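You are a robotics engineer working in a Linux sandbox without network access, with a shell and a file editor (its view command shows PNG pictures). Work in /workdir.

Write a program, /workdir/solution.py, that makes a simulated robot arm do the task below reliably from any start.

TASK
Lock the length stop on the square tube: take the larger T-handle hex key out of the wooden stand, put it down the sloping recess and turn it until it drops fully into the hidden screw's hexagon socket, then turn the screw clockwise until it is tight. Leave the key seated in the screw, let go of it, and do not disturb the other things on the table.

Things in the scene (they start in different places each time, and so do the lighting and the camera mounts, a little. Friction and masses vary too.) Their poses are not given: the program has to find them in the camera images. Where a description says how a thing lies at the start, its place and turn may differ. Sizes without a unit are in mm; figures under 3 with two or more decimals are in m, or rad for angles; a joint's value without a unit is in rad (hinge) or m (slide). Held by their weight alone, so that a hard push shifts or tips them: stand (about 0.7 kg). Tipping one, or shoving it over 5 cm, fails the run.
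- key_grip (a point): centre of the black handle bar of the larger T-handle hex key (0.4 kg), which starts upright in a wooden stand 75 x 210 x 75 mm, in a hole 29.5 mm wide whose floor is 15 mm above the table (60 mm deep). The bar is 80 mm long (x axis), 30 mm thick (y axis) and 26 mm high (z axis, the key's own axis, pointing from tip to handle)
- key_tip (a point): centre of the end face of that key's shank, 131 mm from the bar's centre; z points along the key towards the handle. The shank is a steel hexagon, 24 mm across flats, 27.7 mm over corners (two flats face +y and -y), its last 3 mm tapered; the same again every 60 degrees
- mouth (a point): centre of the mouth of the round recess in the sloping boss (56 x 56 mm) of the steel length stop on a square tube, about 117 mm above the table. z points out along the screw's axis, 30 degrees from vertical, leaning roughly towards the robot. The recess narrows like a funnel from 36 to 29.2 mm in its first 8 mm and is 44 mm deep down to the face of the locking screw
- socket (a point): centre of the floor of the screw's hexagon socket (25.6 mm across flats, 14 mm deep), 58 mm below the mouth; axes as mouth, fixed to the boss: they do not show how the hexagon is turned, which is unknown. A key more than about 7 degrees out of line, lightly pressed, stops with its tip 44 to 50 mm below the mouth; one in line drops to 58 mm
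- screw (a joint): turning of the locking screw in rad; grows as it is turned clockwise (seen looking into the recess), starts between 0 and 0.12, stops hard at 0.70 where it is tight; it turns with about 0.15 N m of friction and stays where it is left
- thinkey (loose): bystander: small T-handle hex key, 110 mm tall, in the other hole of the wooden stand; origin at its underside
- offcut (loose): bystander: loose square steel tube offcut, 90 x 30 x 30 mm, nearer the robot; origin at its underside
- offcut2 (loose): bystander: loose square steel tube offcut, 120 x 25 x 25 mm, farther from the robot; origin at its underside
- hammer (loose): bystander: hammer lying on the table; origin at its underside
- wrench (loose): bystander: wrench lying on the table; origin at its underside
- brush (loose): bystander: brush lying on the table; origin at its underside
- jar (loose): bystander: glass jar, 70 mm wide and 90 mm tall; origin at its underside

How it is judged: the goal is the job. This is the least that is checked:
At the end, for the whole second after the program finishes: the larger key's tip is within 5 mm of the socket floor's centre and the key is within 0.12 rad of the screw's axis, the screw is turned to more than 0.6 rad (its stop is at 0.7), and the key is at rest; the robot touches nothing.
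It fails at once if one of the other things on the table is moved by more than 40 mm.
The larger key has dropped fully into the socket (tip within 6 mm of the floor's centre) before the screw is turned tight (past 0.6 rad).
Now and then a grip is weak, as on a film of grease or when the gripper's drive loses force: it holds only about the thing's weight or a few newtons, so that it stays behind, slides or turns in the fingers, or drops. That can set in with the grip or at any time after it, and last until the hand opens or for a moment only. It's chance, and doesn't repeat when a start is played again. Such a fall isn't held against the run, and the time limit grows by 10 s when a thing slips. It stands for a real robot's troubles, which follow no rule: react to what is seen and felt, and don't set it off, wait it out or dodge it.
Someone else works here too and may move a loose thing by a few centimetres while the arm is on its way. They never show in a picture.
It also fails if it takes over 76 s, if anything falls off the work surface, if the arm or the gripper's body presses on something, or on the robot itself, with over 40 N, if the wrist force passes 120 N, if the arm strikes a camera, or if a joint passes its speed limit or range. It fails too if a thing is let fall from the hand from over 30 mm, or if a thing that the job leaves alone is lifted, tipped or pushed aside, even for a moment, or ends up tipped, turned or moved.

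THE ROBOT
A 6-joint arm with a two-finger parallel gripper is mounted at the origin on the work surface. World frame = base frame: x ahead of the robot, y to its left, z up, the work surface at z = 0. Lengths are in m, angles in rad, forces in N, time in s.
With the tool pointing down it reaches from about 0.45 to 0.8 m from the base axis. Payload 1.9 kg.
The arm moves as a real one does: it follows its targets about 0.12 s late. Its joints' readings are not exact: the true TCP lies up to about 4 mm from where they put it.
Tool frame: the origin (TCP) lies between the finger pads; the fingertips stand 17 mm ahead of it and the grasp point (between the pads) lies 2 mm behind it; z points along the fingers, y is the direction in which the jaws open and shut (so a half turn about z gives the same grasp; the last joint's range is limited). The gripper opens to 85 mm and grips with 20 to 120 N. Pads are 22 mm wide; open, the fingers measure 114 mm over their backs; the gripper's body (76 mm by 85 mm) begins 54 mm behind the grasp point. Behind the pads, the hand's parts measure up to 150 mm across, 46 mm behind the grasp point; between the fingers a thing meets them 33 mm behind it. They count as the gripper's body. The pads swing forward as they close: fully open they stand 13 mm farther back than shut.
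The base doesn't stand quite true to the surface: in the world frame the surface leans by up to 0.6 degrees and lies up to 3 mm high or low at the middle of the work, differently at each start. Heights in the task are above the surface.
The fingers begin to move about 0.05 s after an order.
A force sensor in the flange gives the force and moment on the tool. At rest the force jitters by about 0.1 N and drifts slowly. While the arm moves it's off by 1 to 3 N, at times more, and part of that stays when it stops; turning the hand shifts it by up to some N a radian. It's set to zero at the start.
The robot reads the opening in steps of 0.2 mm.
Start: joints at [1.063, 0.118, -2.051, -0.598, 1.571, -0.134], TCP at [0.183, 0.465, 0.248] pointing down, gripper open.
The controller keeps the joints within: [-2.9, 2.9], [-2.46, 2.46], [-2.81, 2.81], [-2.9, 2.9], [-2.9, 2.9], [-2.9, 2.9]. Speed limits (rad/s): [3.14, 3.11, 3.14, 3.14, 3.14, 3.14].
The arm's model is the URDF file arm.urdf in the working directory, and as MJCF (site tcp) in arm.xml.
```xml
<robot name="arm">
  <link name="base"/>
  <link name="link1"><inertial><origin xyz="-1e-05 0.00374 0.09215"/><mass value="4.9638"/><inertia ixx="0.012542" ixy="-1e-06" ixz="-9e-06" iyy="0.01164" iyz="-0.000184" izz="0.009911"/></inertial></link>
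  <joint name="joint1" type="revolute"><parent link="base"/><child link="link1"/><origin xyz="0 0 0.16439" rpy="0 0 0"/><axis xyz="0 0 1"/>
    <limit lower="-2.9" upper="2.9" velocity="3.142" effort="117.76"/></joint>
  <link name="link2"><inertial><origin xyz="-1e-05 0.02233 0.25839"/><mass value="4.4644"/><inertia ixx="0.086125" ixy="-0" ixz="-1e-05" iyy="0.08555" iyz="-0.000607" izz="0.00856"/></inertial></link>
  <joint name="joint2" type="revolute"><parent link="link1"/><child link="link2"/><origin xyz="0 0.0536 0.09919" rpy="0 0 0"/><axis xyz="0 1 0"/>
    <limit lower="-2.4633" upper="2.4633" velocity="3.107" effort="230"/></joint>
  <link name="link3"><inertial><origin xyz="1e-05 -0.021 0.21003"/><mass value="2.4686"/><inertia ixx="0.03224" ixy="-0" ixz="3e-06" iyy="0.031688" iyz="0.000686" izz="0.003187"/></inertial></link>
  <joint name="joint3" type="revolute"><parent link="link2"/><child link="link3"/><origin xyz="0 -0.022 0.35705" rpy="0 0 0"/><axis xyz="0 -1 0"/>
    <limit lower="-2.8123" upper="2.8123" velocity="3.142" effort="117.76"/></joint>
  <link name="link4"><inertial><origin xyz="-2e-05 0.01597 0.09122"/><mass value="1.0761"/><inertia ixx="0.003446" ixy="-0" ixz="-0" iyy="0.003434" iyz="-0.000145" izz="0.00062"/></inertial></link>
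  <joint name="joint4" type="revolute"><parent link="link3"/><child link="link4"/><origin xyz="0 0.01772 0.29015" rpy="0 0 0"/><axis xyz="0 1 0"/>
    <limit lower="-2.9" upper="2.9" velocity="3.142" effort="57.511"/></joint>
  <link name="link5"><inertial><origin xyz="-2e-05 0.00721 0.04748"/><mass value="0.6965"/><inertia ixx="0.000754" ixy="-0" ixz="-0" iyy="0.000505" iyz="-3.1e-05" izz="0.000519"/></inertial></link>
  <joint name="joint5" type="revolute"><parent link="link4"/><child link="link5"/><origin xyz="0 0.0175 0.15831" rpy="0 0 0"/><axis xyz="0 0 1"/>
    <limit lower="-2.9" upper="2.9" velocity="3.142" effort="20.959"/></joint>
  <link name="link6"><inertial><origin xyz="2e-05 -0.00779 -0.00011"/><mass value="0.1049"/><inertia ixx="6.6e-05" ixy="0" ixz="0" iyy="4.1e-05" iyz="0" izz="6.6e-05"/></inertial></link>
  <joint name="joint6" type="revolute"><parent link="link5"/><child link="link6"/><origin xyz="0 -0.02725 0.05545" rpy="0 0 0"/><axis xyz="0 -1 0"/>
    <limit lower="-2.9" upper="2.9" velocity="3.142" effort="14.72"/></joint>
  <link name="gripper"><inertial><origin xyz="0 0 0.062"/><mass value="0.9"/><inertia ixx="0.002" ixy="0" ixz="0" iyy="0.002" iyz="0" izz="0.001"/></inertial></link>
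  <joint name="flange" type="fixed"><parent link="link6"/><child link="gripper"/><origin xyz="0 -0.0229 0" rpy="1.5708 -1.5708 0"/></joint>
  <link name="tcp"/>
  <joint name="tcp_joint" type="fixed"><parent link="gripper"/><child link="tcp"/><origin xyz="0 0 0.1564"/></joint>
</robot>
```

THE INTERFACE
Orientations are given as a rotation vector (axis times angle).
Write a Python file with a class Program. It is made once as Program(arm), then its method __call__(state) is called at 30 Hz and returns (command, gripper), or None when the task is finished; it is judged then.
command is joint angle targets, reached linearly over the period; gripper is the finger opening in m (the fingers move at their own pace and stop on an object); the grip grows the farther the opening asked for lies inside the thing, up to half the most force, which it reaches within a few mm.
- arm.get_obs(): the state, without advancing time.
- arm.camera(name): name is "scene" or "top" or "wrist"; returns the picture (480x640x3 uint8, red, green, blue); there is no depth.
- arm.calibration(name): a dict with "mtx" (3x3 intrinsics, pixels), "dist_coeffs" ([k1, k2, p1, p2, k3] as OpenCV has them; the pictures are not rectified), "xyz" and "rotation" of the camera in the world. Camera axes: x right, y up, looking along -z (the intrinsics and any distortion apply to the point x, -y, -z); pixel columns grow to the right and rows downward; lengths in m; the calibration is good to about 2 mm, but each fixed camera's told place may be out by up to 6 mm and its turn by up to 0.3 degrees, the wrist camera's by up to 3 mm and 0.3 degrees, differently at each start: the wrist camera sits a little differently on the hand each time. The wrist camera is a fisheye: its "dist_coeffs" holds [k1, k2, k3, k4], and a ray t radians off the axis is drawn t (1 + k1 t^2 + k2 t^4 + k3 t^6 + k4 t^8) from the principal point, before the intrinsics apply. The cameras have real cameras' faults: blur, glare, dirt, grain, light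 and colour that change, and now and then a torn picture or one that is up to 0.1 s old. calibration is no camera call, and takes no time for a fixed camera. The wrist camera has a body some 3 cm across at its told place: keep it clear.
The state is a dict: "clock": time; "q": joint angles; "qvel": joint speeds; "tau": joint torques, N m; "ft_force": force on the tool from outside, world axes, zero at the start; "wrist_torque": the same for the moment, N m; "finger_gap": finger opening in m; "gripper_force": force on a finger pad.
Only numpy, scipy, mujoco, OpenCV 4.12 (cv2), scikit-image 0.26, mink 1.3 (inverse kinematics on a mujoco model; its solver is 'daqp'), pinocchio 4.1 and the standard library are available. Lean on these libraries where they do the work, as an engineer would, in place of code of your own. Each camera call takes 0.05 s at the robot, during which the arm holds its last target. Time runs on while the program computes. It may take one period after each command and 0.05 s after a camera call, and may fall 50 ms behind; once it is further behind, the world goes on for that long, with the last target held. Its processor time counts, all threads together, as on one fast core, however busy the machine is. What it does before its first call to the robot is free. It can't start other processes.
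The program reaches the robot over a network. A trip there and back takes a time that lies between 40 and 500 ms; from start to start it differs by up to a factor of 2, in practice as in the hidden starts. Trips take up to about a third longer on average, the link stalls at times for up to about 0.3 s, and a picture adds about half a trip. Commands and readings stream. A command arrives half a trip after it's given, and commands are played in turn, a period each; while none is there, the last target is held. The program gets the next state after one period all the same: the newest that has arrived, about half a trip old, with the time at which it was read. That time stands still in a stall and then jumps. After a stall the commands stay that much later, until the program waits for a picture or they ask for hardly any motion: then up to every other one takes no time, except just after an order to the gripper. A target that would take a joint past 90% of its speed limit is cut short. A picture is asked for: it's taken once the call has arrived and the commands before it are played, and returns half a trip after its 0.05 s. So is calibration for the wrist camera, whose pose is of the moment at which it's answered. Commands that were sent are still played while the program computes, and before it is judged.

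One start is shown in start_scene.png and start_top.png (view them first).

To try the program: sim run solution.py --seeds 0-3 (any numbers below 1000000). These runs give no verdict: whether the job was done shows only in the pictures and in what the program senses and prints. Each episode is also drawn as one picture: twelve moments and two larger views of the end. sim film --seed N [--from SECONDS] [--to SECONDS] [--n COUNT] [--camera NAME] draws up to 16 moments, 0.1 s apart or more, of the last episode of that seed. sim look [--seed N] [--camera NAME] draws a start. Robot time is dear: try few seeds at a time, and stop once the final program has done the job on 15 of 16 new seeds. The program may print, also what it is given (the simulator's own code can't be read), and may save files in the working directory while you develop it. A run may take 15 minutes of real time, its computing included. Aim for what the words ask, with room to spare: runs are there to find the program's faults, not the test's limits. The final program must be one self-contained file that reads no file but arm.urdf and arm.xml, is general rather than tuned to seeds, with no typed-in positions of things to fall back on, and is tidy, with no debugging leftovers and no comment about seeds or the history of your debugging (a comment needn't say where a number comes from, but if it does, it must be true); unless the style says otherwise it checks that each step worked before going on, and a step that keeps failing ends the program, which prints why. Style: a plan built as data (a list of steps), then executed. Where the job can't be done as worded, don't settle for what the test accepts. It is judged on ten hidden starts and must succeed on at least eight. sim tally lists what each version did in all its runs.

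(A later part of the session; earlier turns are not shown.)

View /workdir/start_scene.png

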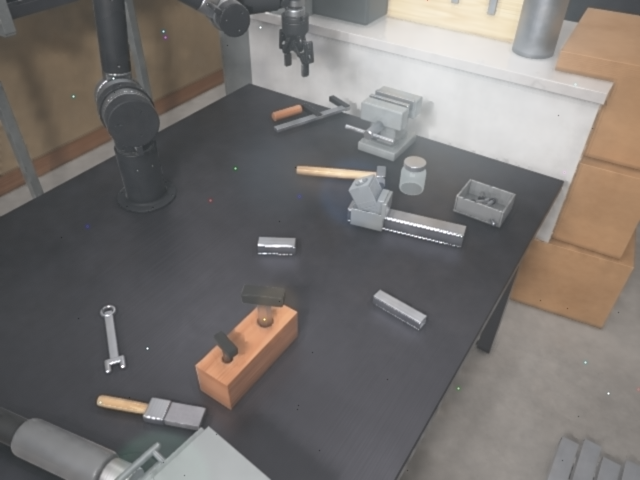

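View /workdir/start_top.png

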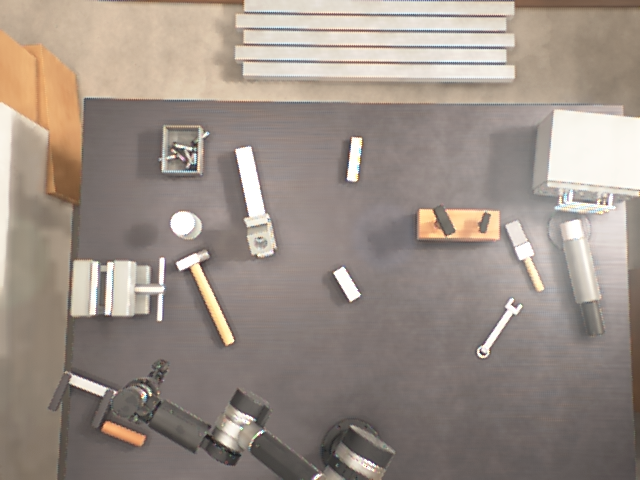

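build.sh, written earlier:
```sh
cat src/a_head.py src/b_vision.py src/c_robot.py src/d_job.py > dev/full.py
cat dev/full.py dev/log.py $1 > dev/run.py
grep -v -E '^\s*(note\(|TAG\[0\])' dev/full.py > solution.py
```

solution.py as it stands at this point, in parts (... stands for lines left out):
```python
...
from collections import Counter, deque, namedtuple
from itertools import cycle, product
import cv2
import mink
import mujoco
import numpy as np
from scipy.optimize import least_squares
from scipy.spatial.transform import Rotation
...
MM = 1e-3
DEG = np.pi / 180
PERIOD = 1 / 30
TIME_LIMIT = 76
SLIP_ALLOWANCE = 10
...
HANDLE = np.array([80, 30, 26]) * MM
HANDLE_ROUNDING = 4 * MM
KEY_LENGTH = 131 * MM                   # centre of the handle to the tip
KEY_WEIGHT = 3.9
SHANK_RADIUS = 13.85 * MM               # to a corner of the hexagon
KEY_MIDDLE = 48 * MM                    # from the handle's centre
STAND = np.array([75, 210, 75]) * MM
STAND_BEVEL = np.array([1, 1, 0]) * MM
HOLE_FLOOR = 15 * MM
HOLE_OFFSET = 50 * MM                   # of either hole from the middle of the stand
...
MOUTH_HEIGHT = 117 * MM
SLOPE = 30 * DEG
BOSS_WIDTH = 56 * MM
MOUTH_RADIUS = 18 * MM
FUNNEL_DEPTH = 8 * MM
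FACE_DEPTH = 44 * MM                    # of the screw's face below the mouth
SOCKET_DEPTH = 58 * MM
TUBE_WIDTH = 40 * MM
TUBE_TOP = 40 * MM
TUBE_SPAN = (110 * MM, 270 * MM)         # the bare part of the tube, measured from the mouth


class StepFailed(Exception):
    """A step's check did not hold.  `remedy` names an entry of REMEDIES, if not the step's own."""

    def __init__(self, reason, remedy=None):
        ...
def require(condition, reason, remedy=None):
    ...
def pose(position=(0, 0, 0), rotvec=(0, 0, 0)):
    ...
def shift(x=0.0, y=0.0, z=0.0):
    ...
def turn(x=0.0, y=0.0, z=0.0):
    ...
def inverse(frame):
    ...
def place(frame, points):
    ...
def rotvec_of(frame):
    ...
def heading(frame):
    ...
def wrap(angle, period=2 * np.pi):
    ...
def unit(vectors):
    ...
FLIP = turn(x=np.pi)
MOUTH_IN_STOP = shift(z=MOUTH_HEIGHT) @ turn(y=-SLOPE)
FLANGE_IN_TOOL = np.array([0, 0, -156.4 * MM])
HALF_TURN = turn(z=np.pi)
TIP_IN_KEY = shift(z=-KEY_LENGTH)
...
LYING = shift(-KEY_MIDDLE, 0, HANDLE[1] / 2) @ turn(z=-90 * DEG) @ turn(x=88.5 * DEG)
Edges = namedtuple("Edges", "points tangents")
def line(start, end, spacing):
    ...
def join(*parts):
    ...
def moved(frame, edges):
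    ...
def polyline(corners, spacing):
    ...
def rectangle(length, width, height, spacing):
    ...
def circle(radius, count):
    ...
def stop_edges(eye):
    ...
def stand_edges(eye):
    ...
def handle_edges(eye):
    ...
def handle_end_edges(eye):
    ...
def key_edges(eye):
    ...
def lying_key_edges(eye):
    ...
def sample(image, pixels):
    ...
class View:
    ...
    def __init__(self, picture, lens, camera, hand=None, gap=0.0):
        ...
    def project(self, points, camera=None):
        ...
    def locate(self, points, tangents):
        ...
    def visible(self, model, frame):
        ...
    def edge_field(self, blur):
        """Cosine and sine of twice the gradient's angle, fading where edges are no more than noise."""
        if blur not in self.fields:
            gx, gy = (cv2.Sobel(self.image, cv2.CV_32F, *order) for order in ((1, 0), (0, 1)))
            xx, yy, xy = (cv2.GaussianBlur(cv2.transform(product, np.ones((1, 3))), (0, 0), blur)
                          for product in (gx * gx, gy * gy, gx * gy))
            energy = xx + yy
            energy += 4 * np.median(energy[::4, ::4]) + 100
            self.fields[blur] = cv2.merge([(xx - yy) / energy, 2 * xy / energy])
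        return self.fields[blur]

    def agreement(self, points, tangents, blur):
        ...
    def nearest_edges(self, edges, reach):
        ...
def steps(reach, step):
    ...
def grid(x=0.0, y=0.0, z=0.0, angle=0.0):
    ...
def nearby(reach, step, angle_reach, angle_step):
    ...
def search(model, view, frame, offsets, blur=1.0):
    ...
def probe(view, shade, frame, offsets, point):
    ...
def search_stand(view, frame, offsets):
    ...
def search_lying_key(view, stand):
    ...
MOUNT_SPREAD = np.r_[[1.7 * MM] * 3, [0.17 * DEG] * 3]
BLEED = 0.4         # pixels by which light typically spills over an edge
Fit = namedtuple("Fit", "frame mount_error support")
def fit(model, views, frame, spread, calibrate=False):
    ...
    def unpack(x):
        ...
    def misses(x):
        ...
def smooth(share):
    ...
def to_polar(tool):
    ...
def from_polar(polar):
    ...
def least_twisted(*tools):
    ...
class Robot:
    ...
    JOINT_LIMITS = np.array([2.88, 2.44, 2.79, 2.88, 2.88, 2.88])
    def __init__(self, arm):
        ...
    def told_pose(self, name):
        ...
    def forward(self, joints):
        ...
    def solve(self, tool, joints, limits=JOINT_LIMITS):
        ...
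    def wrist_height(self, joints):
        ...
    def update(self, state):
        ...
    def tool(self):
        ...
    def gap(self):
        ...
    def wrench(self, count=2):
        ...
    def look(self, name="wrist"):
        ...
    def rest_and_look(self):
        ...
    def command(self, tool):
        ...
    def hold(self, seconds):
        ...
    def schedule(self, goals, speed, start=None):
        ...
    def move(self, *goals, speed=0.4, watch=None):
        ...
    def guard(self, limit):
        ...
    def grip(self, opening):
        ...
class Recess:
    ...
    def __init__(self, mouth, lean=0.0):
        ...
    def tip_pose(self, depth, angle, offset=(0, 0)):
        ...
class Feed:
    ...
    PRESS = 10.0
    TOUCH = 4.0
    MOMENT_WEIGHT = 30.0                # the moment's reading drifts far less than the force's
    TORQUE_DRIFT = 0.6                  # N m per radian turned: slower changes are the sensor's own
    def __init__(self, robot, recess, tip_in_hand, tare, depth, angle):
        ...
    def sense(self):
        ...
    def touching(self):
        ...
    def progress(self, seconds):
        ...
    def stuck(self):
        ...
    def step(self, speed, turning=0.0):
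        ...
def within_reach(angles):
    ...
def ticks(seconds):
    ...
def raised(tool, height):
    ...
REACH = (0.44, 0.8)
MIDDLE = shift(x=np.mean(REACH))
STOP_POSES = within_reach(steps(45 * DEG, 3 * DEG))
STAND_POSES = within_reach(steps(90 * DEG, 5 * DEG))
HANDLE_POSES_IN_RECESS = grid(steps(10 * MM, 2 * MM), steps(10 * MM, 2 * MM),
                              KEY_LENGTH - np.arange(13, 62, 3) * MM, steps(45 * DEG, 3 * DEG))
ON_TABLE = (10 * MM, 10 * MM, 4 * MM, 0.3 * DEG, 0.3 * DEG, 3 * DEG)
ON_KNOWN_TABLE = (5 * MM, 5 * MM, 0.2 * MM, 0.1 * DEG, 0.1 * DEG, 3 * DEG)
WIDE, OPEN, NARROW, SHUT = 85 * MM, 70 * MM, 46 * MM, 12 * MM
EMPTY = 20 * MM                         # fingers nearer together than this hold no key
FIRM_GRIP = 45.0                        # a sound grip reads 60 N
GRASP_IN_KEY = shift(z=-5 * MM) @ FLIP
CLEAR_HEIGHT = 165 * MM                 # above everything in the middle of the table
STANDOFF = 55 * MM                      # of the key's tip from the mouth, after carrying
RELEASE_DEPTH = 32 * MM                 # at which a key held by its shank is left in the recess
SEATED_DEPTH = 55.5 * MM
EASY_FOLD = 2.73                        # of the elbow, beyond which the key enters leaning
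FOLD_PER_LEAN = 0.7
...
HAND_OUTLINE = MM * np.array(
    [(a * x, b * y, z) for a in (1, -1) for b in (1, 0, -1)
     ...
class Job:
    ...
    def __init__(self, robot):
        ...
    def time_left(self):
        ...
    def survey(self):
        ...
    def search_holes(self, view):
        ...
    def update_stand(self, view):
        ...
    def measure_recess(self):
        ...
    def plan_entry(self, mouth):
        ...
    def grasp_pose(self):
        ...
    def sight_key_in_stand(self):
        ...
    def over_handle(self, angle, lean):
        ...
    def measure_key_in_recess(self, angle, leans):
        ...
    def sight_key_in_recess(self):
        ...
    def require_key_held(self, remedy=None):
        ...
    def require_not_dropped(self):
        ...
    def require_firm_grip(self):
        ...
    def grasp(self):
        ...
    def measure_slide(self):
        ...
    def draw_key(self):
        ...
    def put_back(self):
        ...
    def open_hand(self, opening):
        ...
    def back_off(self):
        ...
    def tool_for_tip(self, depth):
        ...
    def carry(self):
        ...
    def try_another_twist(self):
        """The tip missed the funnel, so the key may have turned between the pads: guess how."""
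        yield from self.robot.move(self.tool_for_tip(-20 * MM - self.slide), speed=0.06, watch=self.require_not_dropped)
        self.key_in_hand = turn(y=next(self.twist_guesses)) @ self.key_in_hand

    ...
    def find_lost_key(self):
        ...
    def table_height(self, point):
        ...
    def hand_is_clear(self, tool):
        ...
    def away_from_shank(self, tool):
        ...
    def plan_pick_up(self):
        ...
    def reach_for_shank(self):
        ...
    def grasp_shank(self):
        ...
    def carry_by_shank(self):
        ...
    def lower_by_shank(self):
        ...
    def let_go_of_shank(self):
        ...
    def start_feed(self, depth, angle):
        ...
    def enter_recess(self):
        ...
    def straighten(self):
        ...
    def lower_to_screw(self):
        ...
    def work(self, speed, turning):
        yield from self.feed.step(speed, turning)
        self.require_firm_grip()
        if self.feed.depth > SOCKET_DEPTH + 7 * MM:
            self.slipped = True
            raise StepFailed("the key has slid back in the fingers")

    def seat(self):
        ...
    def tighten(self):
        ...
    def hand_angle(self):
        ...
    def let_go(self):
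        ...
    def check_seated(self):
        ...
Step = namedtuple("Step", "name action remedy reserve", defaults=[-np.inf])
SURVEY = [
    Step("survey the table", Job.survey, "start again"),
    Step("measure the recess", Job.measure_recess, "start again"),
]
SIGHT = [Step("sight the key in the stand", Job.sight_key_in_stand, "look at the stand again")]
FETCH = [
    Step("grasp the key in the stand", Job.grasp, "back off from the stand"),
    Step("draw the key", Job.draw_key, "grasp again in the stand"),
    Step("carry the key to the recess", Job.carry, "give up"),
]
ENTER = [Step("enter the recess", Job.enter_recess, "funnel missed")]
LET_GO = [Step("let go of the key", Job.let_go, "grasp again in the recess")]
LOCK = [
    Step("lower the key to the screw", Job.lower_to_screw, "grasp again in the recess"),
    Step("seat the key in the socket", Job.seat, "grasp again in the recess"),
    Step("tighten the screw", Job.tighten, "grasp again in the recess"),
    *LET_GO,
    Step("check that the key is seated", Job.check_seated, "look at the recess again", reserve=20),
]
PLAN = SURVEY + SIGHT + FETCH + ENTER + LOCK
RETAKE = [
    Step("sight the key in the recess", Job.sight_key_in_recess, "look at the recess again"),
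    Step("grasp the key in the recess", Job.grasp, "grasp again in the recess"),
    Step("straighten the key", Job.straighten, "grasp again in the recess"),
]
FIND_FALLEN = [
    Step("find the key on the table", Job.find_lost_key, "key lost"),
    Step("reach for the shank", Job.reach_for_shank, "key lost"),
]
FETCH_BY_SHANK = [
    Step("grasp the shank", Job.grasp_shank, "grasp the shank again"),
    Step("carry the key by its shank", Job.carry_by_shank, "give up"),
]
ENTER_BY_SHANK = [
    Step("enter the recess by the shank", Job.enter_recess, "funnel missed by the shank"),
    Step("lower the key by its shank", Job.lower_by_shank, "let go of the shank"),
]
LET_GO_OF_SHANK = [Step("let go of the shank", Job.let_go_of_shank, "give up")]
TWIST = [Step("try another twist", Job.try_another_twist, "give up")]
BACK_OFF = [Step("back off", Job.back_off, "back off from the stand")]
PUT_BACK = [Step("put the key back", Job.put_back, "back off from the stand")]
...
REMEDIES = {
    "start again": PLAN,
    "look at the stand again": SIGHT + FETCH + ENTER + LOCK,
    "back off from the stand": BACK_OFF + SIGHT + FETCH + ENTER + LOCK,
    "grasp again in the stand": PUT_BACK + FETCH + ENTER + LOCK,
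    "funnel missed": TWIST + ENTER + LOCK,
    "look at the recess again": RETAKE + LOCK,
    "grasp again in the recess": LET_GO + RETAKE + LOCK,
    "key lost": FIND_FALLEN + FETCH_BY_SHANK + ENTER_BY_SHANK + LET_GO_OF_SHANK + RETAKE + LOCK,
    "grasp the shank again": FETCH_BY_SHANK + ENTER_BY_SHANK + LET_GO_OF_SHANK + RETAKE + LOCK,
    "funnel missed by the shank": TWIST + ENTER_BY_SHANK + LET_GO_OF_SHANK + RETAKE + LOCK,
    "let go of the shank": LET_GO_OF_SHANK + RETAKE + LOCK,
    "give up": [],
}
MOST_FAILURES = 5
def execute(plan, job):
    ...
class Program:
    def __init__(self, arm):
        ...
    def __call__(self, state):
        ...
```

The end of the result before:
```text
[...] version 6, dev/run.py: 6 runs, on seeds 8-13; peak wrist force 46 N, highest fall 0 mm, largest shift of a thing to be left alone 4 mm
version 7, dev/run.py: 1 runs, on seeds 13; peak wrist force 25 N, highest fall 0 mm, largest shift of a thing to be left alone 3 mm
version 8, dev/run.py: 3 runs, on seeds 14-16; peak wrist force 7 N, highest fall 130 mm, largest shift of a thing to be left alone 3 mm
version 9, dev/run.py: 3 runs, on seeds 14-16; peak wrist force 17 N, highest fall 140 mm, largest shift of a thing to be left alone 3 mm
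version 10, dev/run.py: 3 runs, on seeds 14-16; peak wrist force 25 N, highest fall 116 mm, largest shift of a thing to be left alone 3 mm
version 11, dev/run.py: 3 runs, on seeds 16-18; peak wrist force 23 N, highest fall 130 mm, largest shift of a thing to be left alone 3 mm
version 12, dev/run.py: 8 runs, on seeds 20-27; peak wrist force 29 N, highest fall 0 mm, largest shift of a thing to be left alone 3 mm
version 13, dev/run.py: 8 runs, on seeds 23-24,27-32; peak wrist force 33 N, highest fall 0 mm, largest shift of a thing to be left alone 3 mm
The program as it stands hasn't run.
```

```bash
cd /workdir && python - <<'E'
exec(open('dev/ed.py').read())
sub(B,'''            xx, yy, xy = (cv2.GaussianBlur(cv2.transform(product, np.ones((1, 3))), (0, 0), blur)
                          for product in (gx * gx, gy * gy, gx * gy))''','''            xx, yy, xy = (cv2.GaussianBlur(cv2.transform(term, np.ones((1, 3))), (0, 0), blur)
                          for term in (gx * gx, gy * gy, gx * gy))''')
sub(A,'TUBE_SPAN = (110 * MM, 270 * MM)         #','TUBE_SPAN = (110 * MM, 270 * MM)        #')
sub(D,'SOCKET_DEPTH + 7 * MM','SOCKET_DEPTH + 9 * MM')
E
sh build.sh; awk 'length>115{print FILENAME": "FNR": "length}' solution.py; cat dev/probe1.py | head -70; ls data | head -60; sim --help
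```

```bash
cd /workdir && cat build.sh dev/sheet.py; ls pics | tail -20
```

```text
solution.py: 874: 120
import numpy as np, mujoco, mink, cv2, pickle
from scipy.spatial.transform import Rotation as Rot, Slerp
M=mujoco.MjModel.from_xml_path('arm.xml')
cfg=mink.Configuration(M)
task=mink.FrameTask('tcp','site',1.0,0.3,lm_damping=1e-4)
def pose(p,R=np.eye(3)):
    T=np.eye(4);T[:3,:3]=R;T[:3,3]=p;return T
def fk(q):
    cfg.update(np.array(q,float)); return cfg.get_transform_frame_to_world('tcp','site').as_matrix()
def ik(T,q):
    cfg.update(np.array(q,float)); task.set_target(mink.SE3.from_matrix(T))
    for i in range(60):
        v=mink.solve_ik(cfg,[task],1.0,'daqp',damping=1e-6)
        m=np.abs(v).max()
        cfg.integrate_inplace(v*min(1,.3/max(m,1e-9)),1.0)
        if m<1e-5:break
    return cfg.q.copy()
def campose(c): return pose(c['xyz'],Rot.from_rotvec(c['rotation']).as_matrix()@np.diag([1,-1,-1]))
def proj(c,T,P,fish):
    X=(np.asarray(P)-T[:3,3])@T[:3,:3]; k=c['dist_coeffs']
    if fish:
        r=np.hypot(X[...,0],X[...,1])+1e-12; t=np.arctan2(r,X[...,2]); t2=t*t
        xy=X[...,:2]*(t*(1+t2*(k[0]+t2*(k[1]+t2*(k[2]+t2*k[3]))))/r)[...,None]
    else:
        xy=X[...,:2]/X[...,2:]; r2=(xy**2).sum(-1,keepdims=True); xy=xy*(1+k[0]*r2)
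    return xy*np.diag(c['mtx'])[:2]+c['mtx'][:2,2]
def ray(c,T,uv,fish):
    uv=np.array(uv,float).reshape(-1,1,2)
    xy=(cv2.fisheye.undistortPoints(uv,c['mtx'],c['dist_coeffs']) if fish else cv2.undistortPoints(uv,c['mtx'],c['dist_coeffs'])).reshape(-1,2)
    return np.c_[xy,np.ones(len(xy))]@T[:3,:3].T
def onz(c,T,uv,z,fish=False):
    d=ray(c,T,uv,fish); return T[:3,3]+d*((z-T[2,3])/d[:,2])[:,None]
import os
def Rz(a): return Rot.from_euler('z',a).as_matrix()
def Ry(a): return Rot.from_euler('y',a).as_matrix()
def Rx(a): return Rot.from_euler('x',a).as_matrix()
DOWN=np.diag([1.,-1,-1])
class Program:
    def __init__(s, arm):
        s.arm=arm; s.g=s.run(); s.q=arm.get_obs()['q']; s.shots=[]
    def mv(s,T,v=1.2):
        q1=ik(T,s.q); q0=s.q; n=int(max(np.abs(q1-q0).max()/v*1.5,.6)*30)
        for i in range(n+8):
            u=min(1,(i+1)/n); s.q=q0+(q1-q0)*(3*u*u-2*u**3); yield s.q,.085
    def shot(s,name):
        im=[s.arm.camera('wrist') for _ in range(2)]
        s.shots.append(dict(name=name,im=im,q=s.arm.get_obs()['q'],qc=s.q))
    def run(s):
        a=s.arm; k=0 if a.calibration('top')['xyz'][1]<.02 else 1
        m,t,h=[([.6078,.1696,.117],[.853,.0989],[.6267,0,.146]),([.6421,-.1012,.117],[.902,-.035],[.6335,.1601,.146])][k]
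        m=np.array(m);h=np.array(h); yaw=np.arctan2(t[1]-m[1],t[0]-m[0]); hy=[np.radians(55),np.radians(-10)][k]
        d={c+'_cal':a.calibration(c) for c in ('top','scene','wrist')}; d['q0']=s.q
        d['top']=[a.camera('top')]; d['scene']=[a.camera('scene')]
        yield from s.mv(pose([.3,.42,.32],Rz(.8)@DOWN))
        for name,tilt,spin,dist,off in [('down',0,0,.14,-.03),('ax',30,0,.14,0),('ax2',30,0,.06,-.04),('side1',30,90,.12,0),('side2',30,-90,.12,0)]:
            R=Rz(yaw)@Ry(-np.radians(tilt))@Rz(np.radians(spin))@DOWN
            if name=='side2': yield from s.mv(pose(m-R[:,2]*.14,Rz(yaw)@Ry(-np.radians(tilt))@DOWN))
            yield from s.mv(pose(m-R[:,2]*dist+R[:,0]*off,R)); s.shot(name); print(name,s.q.round(2))
        for name,spin,dist,off in [('k0',0,.14,-.03),('k1',0,.05,0),('k2',-90,.08,0)]:
            R=Rz(hy+np.radians(spin))@DOWN
            yield from s.mv(pose(h-R[:,2]*dist+R[:,0]*off,R)); s.shot(name); print(name,s.q.round(2))
        d['shots']=s.shots
        pickle.dump(d,open(f'data/p1_{k}.pkl','wb'))
    def __call__(s,st): return next(s.g,None)
p0_0.pkl
p0_1.pkl
p1_0.pkl
p1_1.pkl
r_4426552.pkl
r_4465716.pkl
r_4915380.pkl
r_4973399.pkl
r_5161234.pkl
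r_5162686.pkl
r_5162858.pkl
r_5178610.pkl
r_6170528.pkl
r_6170826.pkl
r_6174239.pkl
r_6175157.pkl
r_6205607.pkl
r_6222630.pkl
r_6495557.pkl
r_6521066.pkl
r_6521182.pkl
r_6552194.pkl
r_6669485.pkl
r_6705442.pkl
r_6706809.pkl
r_6756935.pkl
r_6803552.pkl
r_6804202.pkl
r_6884414.pkl
r_6921916.pkl
r_7037289.pkl
r_7059723.pkl
r_7062182.pkl
r_7062702.pkl
r_7083275.pkl
r_7097841.pkl
r_7101511.pkl
r_7132435.pkl
r_7377827.pkl
r_7388064.pkl
r_7445084.pkl
r_7445099.pkl
r_7446390.pkl
r_7450506.pkl
r_7491546.pkl
r_7496641.pkl
usage: sim [-h] {run,look,film,tally} ...

positional arguments:
  {run,look,film,tally}

options:
  -h, --help            show this help message and exit
```

```text
cat src/a_head.py src/b_vision.py src/c_robot.py src/d_job.py > dev/full.py
cat dev/full.py dev/log.py $1 > dev/run.py
grep -v -E '^\s*(note\(|TAG\[0\])' dev/full.py > solution.py
import sys,pickle,cv2,numpy as np
ims=[]
for a in sys.argv[1:]:
    f,lo,hi=a.split(':'); L=pickle.load(open(f'data/r_{f}.pkl','rb'))
    for i,v in enumerate(L['views']):
        if float(lo)<=v['t']<=float(hi):
            im=v['args'][0][...,::-1].copy(); cv2.putText(im,'%s #%d %s %.1f'%(f,i,v['tag'],v['t']),(5,20),0,.55,(0,255,255),2); ims.append(im)
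ims+=[ims[0]*0]*(-len(ims)%3); cv2.imwrite('m.png',np.vstack([np.hstack(ims[i:i+3]) for i in range(0,len(ims),3)]))
look_52.png
look_53.png
look_54.png
look_55.png
look_56.png
look_57.png
look_58.png
look_59.png
look_6.png
look_60.png
look_61.png
look_62.png
look_63.png
look_7.png
look_8.png
look_9.png
part_0_16.png
part_1_16.png
part_2_16.png
part_3_18.png
```

```bash
cd /workdir && python - <<'E'
exec(open('dev/ed.py').read())
sub(D,'''        yield from self.robot.move(self.tool_for_tip(-20 * MM - self.slide), speed=0.06, watch=self.require_not_dropped)
''','''        above = self.tool_for_tip(-20 * MM - self.slide)
        yield from self.robot.move(above, speed=0.06, watch=self.require_not_dropped)
''')
E
sh build.sh; sim film --help; sim film --seed 32 --from 0 --to 36 --n 4 --camera top; ls -t pics | head -3
```

```text
usage: sim film [-h] [--seed SEED] [--from START] [--to STOP] [--n N]
                [--camera CAMERA]

options:
  -h, --help       show this help message and exit
  --seed SEED
  --from START
  --to STOP
  --n N
  --camera CAMERA
picture: /workdir/pics/part_4_32.png
part_4_32.png
film_47_32.png
film_47_31.png
```

View /workdir/pics/part_4_32.png

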